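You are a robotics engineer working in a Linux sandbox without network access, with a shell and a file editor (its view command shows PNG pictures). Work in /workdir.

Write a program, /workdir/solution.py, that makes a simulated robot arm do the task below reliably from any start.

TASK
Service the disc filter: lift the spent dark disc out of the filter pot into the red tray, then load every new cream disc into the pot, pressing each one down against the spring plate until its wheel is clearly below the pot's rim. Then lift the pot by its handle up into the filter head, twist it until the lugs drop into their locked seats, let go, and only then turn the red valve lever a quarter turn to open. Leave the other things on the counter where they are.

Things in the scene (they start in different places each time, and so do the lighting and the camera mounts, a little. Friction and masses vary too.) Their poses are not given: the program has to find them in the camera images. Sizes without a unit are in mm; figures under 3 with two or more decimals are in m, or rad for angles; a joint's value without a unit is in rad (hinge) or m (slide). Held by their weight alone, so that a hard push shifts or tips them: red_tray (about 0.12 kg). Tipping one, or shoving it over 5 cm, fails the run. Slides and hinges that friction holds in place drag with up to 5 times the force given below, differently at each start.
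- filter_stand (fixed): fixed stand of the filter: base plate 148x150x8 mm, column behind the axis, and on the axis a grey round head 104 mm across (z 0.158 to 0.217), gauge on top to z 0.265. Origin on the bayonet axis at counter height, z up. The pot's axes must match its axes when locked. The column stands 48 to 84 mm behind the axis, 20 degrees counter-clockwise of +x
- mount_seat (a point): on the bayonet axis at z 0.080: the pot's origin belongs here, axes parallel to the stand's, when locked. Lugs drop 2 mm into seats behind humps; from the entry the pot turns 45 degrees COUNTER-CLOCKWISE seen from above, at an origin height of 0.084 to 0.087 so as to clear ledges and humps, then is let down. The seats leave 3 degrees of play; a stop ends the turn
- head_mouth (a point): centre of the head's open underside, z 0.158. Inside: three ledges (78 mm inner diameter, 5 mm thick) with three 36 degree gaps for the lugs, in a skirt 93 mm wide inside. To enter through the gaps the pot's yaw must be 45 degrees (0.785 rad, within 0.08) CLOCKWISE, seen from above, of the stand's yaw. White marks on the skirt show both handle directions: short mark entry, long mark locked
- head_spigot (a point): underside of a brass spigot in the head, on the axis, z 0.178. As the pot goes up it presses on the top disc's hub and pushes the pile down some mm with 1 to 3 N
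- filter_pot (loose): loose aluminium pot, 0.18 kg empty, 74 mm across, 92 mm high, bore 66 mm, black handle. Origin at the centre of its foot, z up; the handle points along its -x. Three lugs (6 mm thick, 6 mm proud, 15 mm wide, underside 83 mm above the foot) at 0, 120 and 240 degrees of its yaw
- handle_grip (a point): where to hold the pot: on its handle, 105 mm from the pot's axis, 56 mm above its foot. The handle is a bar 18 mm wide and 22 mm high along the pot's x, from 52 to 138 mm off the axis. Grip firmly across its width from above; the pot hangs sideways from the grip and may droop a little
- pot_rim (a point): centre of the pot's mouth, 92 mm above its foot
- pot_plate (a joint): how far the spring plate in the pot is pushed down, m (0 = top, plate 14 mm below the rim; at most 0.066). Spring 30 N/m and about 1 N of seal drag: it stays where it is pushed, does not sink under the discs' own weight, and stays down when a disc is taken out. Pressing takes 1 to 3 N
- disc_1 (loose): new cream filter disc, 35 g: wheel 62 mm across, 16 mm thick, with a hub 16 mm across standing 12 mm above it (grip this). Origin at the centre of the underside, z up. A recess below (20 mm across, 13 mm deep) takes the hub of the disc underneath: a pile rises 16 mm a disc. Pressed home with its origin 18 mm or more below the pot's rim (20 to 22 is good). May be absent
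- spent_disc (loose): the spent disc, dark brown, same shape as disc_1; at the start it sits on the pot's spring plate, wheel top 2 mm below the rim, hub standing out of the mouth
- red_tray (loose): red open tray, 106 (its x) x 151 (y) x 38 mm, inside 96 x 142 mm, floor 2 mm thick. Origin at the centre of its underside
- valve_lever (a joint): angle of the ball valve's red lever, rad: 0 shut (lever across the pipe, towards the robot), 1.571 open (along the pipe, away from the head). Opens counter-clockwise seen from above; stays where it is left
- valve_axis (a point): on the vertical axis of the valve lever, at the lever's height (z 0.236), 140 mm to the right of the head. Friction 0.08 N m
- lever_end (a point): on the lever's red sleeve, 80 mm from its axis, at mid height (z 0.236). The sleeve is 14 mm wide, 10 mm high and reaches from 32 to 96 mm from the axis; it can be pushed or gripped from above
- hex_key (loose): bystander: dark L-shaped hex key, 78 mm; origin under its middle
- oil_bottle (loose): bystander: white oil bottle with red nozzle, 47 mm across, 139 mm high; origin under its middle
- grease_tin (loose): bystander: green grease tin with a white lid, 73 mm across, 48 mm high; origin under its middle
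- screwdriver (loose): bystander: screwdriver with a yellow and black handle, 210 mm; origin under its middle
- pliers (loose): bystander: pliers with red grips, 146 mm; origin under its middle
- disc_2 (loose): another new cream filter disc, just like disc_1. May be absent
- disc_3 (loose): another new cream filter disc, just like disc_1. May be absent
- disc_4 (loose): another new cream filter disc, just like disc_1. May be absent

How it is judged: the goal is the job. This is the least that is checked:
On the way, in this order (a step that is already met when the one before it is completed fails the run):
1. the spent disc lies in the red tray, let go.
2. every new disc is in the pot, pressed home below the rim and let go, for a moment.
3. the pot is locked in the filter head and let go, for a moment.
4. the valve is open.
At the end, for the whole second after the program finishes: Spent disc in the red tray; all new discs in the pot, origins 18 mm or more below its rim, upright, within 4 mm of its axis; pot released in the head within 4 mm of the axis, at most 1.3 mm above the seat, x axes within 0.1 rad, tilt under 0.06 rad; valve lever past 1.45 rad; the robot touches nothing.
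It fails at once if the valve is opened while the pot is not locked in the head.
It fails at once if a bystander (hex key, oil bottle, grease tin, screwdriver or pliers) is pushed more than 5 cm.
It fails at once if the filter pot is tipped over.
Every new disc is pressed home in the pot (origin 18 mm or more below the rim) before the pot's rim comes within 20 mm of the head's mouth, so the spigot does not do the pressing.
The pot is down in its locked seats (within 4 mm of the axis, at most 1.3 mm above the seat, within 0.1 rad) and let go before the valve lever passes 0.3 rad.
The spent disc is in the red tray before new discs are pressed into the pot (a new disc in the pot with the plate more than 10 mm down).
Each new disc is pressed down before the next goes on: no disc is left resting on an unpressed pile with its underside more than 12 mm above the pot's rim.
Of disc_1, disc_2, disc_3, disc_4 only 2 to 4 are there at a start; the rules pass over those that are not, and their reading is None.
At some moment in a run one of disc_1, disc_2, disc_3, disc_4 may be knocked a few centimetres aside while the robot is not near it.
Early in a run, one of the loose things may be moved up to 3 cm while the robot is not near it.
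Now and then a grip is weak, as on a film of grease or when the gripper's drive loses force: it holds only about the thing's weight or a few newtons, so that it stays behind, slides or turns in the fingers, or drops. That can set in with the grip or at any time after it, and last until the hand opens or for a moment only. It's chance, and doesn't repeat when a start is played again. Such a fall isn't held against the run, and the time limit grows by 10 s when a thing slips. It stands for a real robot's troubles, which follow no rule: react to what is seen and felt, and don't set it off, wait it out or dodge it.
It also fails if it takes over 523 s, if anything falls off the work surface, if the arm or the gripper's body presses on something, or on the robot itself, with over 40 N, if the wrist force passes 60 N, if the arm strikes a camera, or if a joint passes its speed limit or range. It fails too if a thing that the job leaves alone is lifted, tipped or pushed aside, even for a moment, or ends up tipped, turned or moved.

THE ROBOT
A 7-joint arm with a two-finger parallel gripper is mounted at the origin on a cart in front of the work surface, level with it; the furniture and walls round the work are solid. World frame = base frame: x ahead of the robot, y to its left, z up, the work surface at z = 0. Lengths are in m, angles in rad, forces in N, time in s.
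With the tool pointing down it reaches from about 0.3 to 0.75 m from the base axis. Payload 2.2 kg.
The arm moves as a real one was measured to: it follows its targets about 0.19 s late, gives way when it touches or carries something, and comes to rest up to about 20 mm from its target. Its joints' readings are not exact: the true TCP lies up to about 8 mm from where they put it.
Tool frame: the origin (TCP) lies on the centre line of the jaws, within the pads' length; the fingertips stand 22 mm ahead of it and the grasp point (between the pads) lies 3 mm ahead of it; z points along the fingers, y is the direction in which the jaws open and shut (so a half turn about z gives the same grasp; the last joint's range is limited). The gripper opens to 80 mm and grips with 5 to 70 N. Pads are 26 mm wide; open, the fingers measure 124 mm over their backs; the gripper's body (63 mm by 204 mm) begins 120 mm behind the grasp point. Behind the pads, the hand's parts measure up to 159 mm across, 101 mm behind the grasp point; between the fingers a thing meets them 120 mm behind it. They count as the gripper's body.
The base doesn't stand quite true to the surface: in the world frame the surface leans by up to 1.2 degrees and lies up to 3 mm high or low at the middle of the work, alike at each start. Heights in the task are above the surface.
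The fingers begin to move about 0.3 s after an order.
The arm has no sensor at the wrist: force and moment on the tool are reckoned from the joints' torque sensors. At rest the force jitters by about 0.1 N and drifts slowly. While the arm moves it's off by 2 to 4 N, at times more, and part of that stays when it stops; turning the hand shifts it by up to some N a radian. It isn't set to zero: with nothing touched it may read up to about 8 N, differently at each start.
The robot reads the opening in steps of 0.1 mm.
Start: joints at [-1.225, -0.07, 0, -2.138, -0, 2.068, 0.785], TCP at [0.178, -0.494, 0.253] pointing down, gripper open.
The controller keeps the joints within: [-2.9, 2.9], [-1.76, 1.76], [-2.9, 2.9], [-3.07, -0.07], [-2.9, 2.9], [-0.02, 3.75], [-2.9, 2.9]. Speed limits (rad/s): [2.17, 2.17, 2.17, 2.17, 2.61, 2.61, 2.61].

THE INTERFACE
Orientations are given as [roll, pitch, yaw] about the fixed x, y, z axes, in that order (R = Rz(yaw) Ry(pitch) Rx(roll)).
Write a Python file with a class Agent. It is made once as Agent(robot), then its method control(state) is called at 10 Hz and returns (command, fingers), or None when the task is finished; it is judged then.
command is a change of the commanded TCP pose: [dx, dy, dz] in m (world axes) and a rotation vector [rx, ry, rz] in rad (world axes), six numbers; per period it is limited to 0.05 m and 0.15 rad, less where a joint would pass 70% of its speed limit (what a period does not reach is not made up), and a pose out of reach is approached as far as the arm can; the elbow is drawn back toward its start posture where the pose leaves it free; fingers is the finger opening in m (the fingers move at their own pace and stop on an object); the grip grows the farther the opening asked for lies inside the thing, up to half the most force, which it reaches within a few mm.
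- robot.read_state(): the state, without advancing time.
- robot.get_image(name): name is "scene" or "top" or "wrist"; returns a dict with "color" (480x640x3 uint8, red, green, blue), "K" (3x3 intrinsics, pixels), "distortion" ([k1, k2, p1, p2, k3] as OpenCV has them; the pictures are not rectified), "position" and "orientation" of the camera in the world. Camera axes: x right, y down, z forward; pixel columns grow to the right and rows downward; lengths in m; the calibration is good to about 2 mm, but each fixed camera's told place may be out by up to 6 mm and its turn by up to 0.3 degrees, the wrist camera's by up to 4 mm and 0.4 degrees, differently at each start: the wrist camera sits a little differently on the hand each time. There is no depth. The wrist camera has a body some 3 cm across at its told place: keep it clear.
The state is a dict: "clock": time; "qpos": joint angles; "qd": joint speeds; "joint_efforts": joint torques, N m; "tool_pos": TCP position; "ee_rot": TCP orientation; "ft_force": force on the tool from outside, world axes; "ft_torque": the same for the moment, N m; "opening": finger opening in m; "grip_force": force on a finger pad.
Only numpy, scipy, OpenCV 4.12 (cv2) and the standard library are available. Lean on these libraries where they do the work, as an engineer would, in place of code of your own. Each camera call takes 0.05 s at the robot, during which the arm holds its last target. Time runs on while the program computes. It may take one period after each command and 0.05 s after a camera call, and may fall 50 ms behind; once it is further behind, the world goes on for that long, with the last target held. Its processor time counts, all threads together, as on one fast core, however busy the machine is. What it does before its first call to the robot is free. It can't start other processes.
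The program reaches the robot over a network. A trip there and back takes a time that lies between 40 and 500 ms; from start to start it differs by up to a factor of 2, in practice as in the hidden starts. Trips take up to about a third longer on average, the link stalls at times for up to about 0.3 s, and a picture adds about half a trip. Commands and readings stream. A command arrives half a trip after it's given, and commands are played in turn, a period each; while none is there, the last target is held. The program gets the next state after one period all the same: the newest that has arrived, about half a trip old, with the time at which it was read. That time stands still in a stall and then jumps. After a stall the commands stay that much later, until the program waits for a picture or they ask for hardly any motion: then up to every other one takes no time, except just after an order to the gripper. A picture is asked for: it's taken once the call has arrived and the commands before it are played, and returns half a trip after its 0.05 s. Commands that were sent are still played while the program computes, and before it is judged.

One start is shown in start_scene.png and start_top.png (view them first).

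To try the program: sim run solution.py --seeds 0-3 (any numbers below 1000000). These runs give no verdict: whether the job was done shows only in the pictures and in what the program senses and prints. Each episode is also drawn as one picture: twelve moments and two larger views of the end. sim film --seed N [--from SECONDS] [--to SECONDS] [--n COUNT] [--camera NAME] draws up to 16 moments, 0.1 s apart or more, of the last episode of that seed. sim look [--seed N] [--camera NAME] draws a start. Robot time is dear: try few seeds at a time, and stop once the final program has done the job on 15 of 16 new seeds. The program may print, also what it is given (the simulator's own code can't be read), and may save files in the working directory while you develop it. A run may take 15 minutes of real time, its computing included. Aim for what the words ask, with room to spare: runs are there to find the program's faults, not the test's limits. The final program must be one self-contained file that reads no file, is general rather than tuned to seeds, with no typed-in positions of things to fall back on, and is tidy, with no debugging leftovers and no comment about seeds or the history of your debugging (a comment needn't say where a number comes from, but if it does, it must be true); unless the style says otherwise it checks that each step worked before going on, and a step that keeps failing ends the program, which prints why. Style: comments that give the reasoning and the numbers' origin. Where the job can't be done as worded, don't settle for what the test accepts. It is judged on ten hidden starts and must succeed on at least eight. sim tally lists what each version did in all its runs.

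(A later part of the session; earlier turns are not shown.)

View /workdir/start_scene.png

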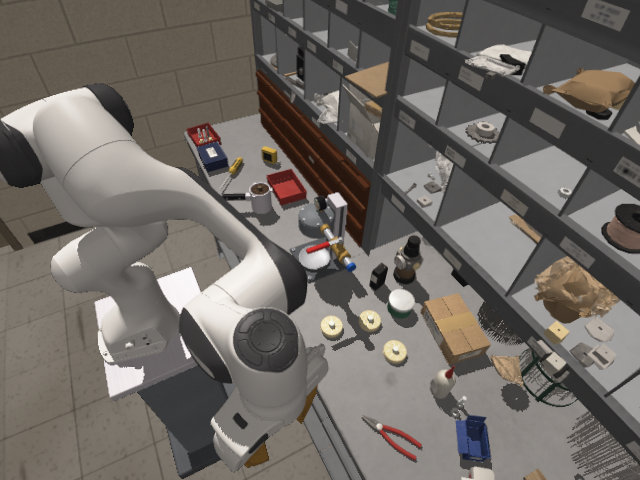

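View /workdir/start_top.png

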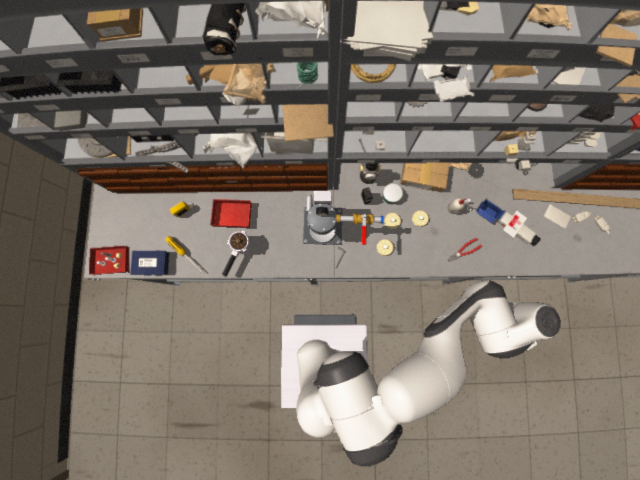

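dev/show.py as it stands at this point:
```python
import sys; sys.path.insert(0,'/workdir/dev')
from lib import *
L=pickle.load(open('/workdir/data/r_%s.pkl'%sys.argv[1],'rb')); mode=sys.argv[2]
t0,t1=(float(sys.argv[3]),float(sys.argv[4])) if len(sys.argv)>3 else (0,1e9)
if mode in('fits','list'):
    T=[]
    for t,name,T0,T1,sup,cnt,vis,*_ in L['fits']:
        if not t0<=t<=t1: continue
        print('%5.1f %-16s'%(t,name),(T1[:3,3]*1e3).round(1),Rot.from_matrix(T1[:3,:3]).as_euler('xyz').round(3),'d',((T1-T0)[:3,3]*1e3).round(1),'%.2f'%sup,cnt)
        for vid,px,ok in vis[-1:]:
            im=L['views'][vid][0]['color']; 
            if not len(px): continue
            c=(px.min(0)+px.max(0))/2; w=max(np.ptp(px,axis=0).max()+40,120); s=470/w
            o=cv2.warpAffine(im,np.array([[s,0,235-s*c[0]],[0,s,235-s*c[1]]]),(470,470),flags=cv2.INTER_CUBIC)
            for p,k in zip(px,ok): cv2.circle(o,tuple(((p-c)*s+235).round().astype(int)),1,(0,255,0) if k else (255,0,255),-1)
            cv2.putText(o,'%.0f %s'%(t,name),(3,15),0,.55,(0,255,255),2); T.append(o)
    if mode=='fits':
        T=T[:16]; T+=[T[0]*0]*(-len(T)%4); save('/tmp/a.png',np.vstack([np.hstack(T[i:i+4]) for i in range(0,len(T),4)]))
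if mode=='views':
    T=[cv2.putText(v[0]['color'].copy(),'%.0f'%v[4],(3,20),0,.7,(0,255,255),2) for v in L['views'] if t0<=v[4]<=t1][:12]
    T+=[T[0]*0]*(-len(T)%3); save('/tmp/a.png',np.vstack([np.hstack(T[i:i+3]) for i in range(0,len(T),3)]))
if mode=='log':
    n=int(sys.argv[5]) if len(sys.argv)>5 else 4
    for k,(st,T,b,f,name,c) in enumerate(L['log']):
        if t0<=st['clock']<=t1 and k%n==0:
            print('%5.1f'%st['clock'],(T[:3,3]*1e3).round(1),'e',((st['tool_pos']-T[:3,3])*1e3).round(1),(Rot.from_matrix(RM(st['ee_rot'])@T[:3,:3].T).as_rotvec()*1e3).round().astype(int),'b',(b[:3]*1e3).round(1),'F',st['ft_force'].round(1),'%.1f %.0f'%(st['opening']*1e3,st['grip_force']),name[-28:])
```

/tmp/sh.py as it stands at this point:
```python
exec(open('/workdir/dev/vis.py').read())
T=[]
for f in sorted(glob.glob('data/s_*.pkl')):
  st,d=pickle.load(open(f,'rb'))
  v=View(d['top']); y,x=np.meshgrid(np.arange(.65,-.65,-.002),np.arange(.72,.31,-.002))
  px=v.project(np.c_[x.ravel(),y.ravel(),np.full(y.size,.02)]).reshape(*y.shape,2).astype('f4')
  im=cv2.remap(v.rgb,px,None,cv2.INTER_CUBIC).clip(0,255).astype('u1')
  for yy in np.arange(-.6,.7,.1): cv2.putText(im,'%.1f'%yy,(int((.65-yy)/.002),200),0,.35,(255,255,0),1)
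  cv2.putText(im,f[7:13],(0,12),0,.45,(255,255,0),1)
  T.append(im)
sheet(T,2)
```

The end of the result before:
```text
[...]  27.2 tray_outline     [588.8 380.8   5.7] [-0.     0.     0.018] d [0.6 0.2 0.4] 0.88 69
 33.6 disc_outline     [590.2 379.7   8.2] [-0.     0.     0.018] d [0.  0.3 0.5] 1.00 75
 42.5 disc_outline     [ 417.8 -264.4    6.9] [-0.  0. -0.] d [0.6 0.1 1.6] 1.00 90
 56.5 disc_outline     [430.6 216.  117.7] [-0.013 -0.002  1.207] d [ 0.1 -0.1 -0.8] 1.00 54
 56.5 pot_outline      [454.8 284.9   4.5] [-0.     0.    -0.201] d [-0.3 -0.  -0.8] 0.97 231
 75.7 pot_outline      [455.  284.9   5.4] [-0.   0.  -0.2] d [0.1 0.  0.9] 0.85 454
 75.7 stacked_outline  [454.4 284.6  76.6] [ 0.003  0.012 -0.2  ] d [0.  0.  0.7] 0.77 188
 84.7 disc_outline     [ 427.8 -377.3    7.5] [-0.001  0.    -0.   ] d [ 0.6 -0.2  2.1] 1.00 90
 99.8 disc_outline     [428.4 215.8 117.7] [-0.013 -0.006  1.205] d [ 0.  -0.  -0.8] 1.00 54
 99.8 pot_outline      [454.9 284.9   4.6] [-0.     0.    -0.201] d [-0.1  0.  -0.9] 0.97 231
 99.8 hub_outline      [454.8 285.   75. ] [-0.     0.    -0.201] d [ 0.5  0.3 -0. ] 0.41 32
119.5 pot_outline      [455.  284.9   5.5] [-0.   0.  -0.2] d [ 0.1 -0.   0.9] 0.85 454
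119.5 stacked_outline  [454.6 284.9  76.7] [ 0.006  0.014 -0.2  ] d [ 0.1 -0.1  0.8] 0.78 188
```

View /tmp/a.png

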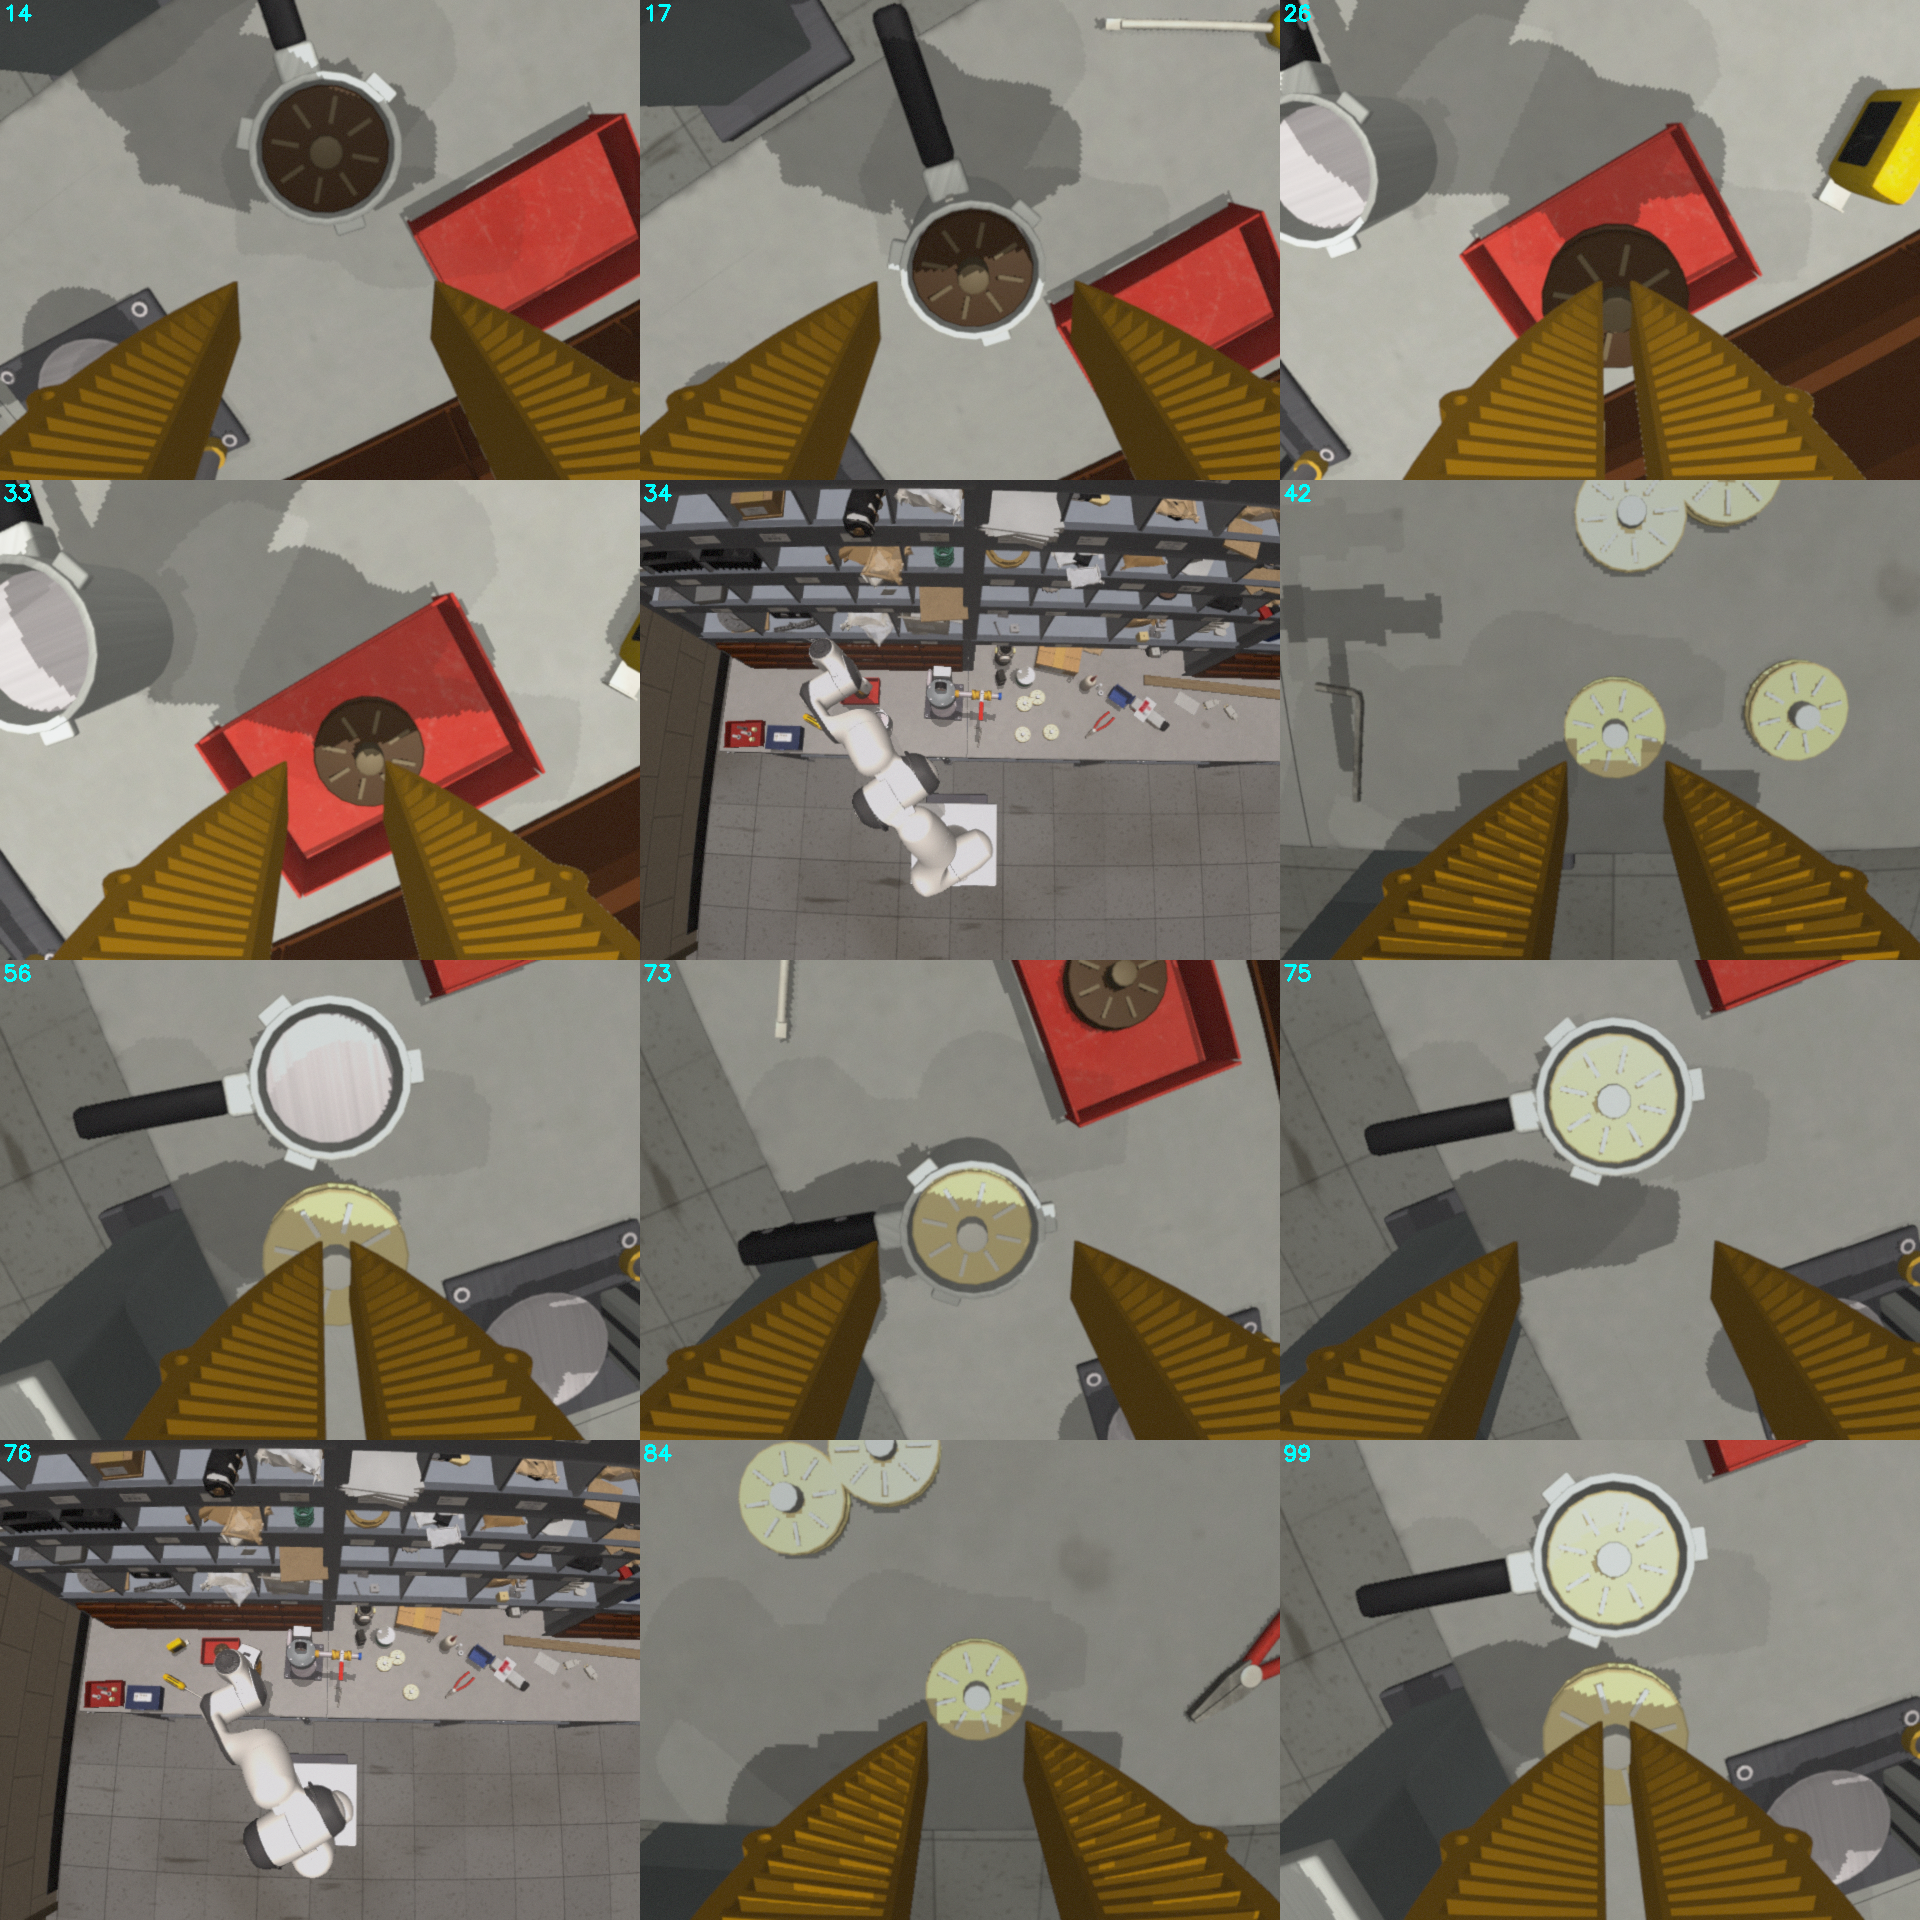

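```bash
cd /workdir && python3 dev/show.py 226835 log 18 24 2 | cut -c1-5,60-135
cat >> dev/vis.py <<'E'
def load(i):
    L=pickle.load(open('/workdir/data/r_%s.pkl'%i,'rb')); V=[]
    for shot,cam,tool,free,t in L['views']:
        v=View(shot); v.camera,v.tool,v.free,v.t=cam,tool,free,t; V.append(v)
    return L,V
def at(V,t): return min(V,key=lambda v:abs(v.t-t))
E
cat > /tmp/h.py <<'E'
exec(open('/workdir/dev/vis.py').read())
pivot=shift(-.09,0,HANDLE_Z)
def pv(o): return lambda eye: moved(o(apply(pivot,eye)),inv(pivot))
for i in('234626','226835'):
    L,V=load(i)
    k=[n for n,f in enumerate(L['fits']) if f[1]=='outline'][0]; f0,f1=L['fits'][k-1],L['fits'][k]
    v0=V[f0[6][0][0]]; n0=f0[6][0][0]; held0=inv(v0.tool)@f0[3]@pivot
    print(i,'narrow',difference(inv(V[n0+1].tool@held0)@f1[3],np.eye(4)).round(4))
    for n in (n0,n0+1):
        v=V[n]; r=fit([v],pv(pot_outline),v.tool@held0,[.004,.002,.004,.02,.08,.03],reaches=(9,5,3,2,1.5)); print(' wide',v.t,difference(inv(v.tool@held0)@r.pose,np.eye(4)).round(4),r.support)
    for n in range(n0,n0+5):
        v=V[n]; v.free[:]=1
        r=fit([v],pv(handle_outline),v.tool@held0,[.004,.002,.004,.001,.2,.03]); print(' handle',v.t,difference(inv(v.tool@held0)@r.pose,np.eye(4)).round(4),r.support,r.count)
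E
python3 /tmp/h.py
```

```text
 18.1 0.2 0.4] F [ 3.1 -7.3 -1.4] 40.0 0 ke_from_pot/take/push/follow
 18.3-0.   0.2  0.4] F [ 2.9 -7.3 -1.4] 40.0 0 ke_from_pot/take/push/follow
 18.5-0.1  0.3  0.4] F [ 2.8 -7.1 -1.5] 40.0 0 ke_from_pot/take/push/follow
 18.7-0.2  0.3  0.4] F [ 2.6 -6.9 -1.2] 40.0 0 ke_from_pot/take/push/follow
 18.9-0.2  0.4  0.4] F [ 3.5 -7.  -0.5] 40.0 0 ke_from_pot/take/push/follow
 19.1-0.2  0.5  0.6] F [ 3.  -7.5  0.3] 40.0 0 ke_from_pot/take/push/follow
 19.3-0.2  0.5  0.7] F [ 3.  -6.7  0.9] 40.0 0 ke_from_pot/take/push/follow
 19.5-0.2  0.5  0.7] F [ 3.6 -7.5  1.1] 40.0 0 ke_from_pot/take/push/follow
 19.72  0.6  0.7] F [ 4.3 -7.5  1.6] 40.0 0 ke_from_pot/take/push/follow
 19.9-0.2  0.6  0.4] F [ 4.3 -7.7  1.6] 40.0 0 om_pot/take/grip/hold/follow
 20.1-0.2  0.6  0.2] F [ 4.2 -7.6  1.5] 40.0 0 om_pot/take/grip/hold/follow
 20.3-0.2  0.6  0.2] F [ 4.2 -7.6  1.6] 40.0 0 om_pot/take/grip/hold/follow
 20.5-0.2  0.6  0.2] F [ 4.4 -7.6  1.4] 40.0 0 om_pot/take/grip/hold/follow
 20.7-0.2  0.7  0.1] F [ 4.1 -8.   1.8] 26.7 0 om_pot/take/grip/hold/follow
 20.9-0.2  0.7  0. ] F [ 4.2 -7.8  1.9] 11.7 35 om_pot/take/grip/hold/follow
 21.1-0.2  0.7 -0.1] F [ 4.2 -8.1  1.9] 14.3 2 om_pot/take/grip/hold/follow
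 21.3-0.2  0.7 -0.1] F [ 4.3 -8.1  1.8] 14.7 1 om_pot/take/grip/hold/follow
 21.5-0.2  0.7 -0.2] F [ 4.5 -8.1  1.8] 14.7 1 take/grip/let_go/hold/follow
 21.7-0.2  0.7 -0.2] F [ 4.2 -8.1  1.8] 14.7 1 take/grip/let_go/hold/follow
 21.9-0.2  0.7 -0.3] F [ 4.3 -7.9  2.1] 14.7 1 take/grip/let_go/hold/follow
 22.1-0.2  0.7 -0.3] F [ 4.3 -8.1  2. ] 14.7 1 take/grip/let_go/hold/follow
 22.3-0.2  0.7 -0.4] F [ 4.3 -7.6  1.6] 23.9 0 take/grip/let_go/hold/follow
 22.5b [0. 0. 0.] F [ 4.4 -8.   1.8] 39.6 0 pent/park/travel/move/follow
 22.7b [0. 0. 0.] F [ 4.5 -7.8  2. ] 40.0 0 pent/park/travel/move/follow
 22.90] b [0. 0. 0.] F [ 4.4 -8.   1.9] 40.0 0 pent/park/travel/move/follow
 23.1b [0. 0. 0.] F [ 3.4 -8.  -2.2] 40.0 0 pent/park/travel/move/follow
 23.30] b [0. 0. 0.] F [ 2.3 -6.4 -2.7] 40.0 0 pent/park/travel/move/follow
 23.5b [0. 0. 0.] F [ 3.7 -7.  -3.2] 40.0 0 pent/park/travel/move/follow
 23.72] b [0. 0. 0.] F [ 2.  -7.4 -1.4] 40.0 0 pent/park/travel/move/follow
 23.98] b [0. 0. 0.] F [ 3.6 -7.7 -1.5] 40.0 0 pent/park/travel/move/follow
234626 narrow [-0.0004 -0.     -0.0002  0.0004  0.1012 -0.0025]
 wide 220.0917 [-0.      0.      0.0001  0.0042  0.0004  0.0011] 0.9859154929577465
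 wide 225.425 [-0.0001 -0.0001 -0.0012  0.0006  0.0934 -0.0019] 0.9866666666666667
 handle 220.0917 [-0.0001 -0.0002  0.0006  0.     -0.0206  0.0074] 0.6 60
 handle 225.425 [-0.0002 -0.0004 -0.0007  0.      0.0508  0.0112] 0.5833333333333334 60
 handle 232.8083 [-0.0003 -0.0003 -0.0007  0.      0.0347  0.0103] 0.55 60
 handle 243.6583 [-0.0003 -0.0002 -0.0007  0.      0.0511  0.0098] 0.5333333333333333 60
 handle 252.025 [-0.0003 -0.0004 -0.0007  0.      0.0597  0.0115] 0.5833333333333334 60
226835 narrow [-0.      0.     -0.0001  0.      0.0341 -0.0027]
 wide 202.7083 [ 0.0001 -0.     -0.0001  0.0002 -0.0035  0.0001] 0.9855072463768116
 wide 208.3 [-0.      0.     -0.0001  0.0001  0.0338 -0.0029] 0.9929078014184397
 handle 202.7083 [ 0.     -0.0001  0.0007  0.     -0.0291  0.0062] 0.6 60
 handle 208.3 [-0.0001 -0.0001  0.0007  0.      0.0001  0.0029] 0.6166666666666667 60
 handle 214.7917 [-0.0002 -0.      0.0006  0.     -0.0069  0.0014] 0.6166666666666667 60
 handle 226.8083 [-0.0002  0.      0.0008  0.     -0.0013  0.0018] 0.6166666666666667 60
 handle 235.1083 [-0.0001 -0.0001  0.0007  0.      0.02    0.006 ] 0.5166666666666667 60
```

```bash
cd /workdir && cat > /tmp/h.py <<'E'
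exec(open('/workdir/dev/vis.py').read())
T=[]
for i in('234626','226835'):
    L,V=load(i)
    k=[n for n,f in enumerate(L['fits']) if f[1]=='outline'][0]; fa,f0,f1=L['fits'][k-2:k+1]
    n0=f0[6][0][0]; held=inv(V[n0+1].tool)@f1[3]@shift(.09,0,-HANDLE_Z)
    for n,P in((n0-1,fa[3]),(n0,f0[3]),(n0+2,V[n0+2].tool@held),(n0+5,V[n0+4].tool@held@shift(z=-.0055))):
        v=V[n]; v.free[:]=1
        if n==n0+5: P=fit([v],handle_outline,slide_search(v,handle_outline,P,.01)[0],spread(.003,.003,0,.05)).pose
        T.append(draw(v,[(handle_outline,P)],box=800,s=3)[:,250:550])
        Pp,px,nn,ch,sg=visible_edges(v,handle_outline,P); off,w=nearest_edges(v,px,nn,ch,sg,4)
        print(v.t,off[:24:4],off[24:48:4],off[48::3])
sheet(T,4)
E
python3 /tmp/h.py
```

View /tmp/a.png

```text
213.2333 [0.25 0.   0.   0.   0.25 0.  ] [0.25 0.   0.   0.   0.   0.25] [-0.25  0.25 -0.25  0.25]
220.0917 [ 0.25  0.25 -3.   -2.75 -2.25 -1.5 ] [ 0.25  0.5  -2.5  -2.25 -0.5   0.25] [-0.25  0.    0.    0.25]
232.8083 [ 0.    0.   -3.25 -3.   -2.75 -2.25] [ 0.   -0.25 -3.25  3.25 -2.25  0.  ] [-0.5  0.  -2.  -2. ]
258.1917 [0.25 0.25 0.25 0.25 0.   0.  ] [0.   0.25 0.   0.25 0.25 0.  ] [-0.25  0.   -0.5   0.  ]
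192.0167 [0.   0.25 0.25 0.25 0.25 0.  ] [-0.25  0.25  0.25  0.25  0.25  0.25] [ 0.    0.25 -0.75 -0.75]
202.7083 [ 0.25  0.5  -3.   -2.5  -1.5  -1.75] [ 0.25 -0.5  -3.5   3.5  -2.5   0.25] [ 0.    0.25 -0.25 -0.25]
214.7917 [ 0.25  0.5  -3.   -2.25 -1.75 -1.  ] [ 0.    0.   -3.25  3.5  -2.5   0.25] [-0.75 -0.25  0.    0.5 ]
240.9167 [ 0.25  0.    0.    0.25  0.25 -0.25] [0.   0.   0.25 0.25 0.25 0.  ] [-0.25  0.   -0.25  0.  ]
```

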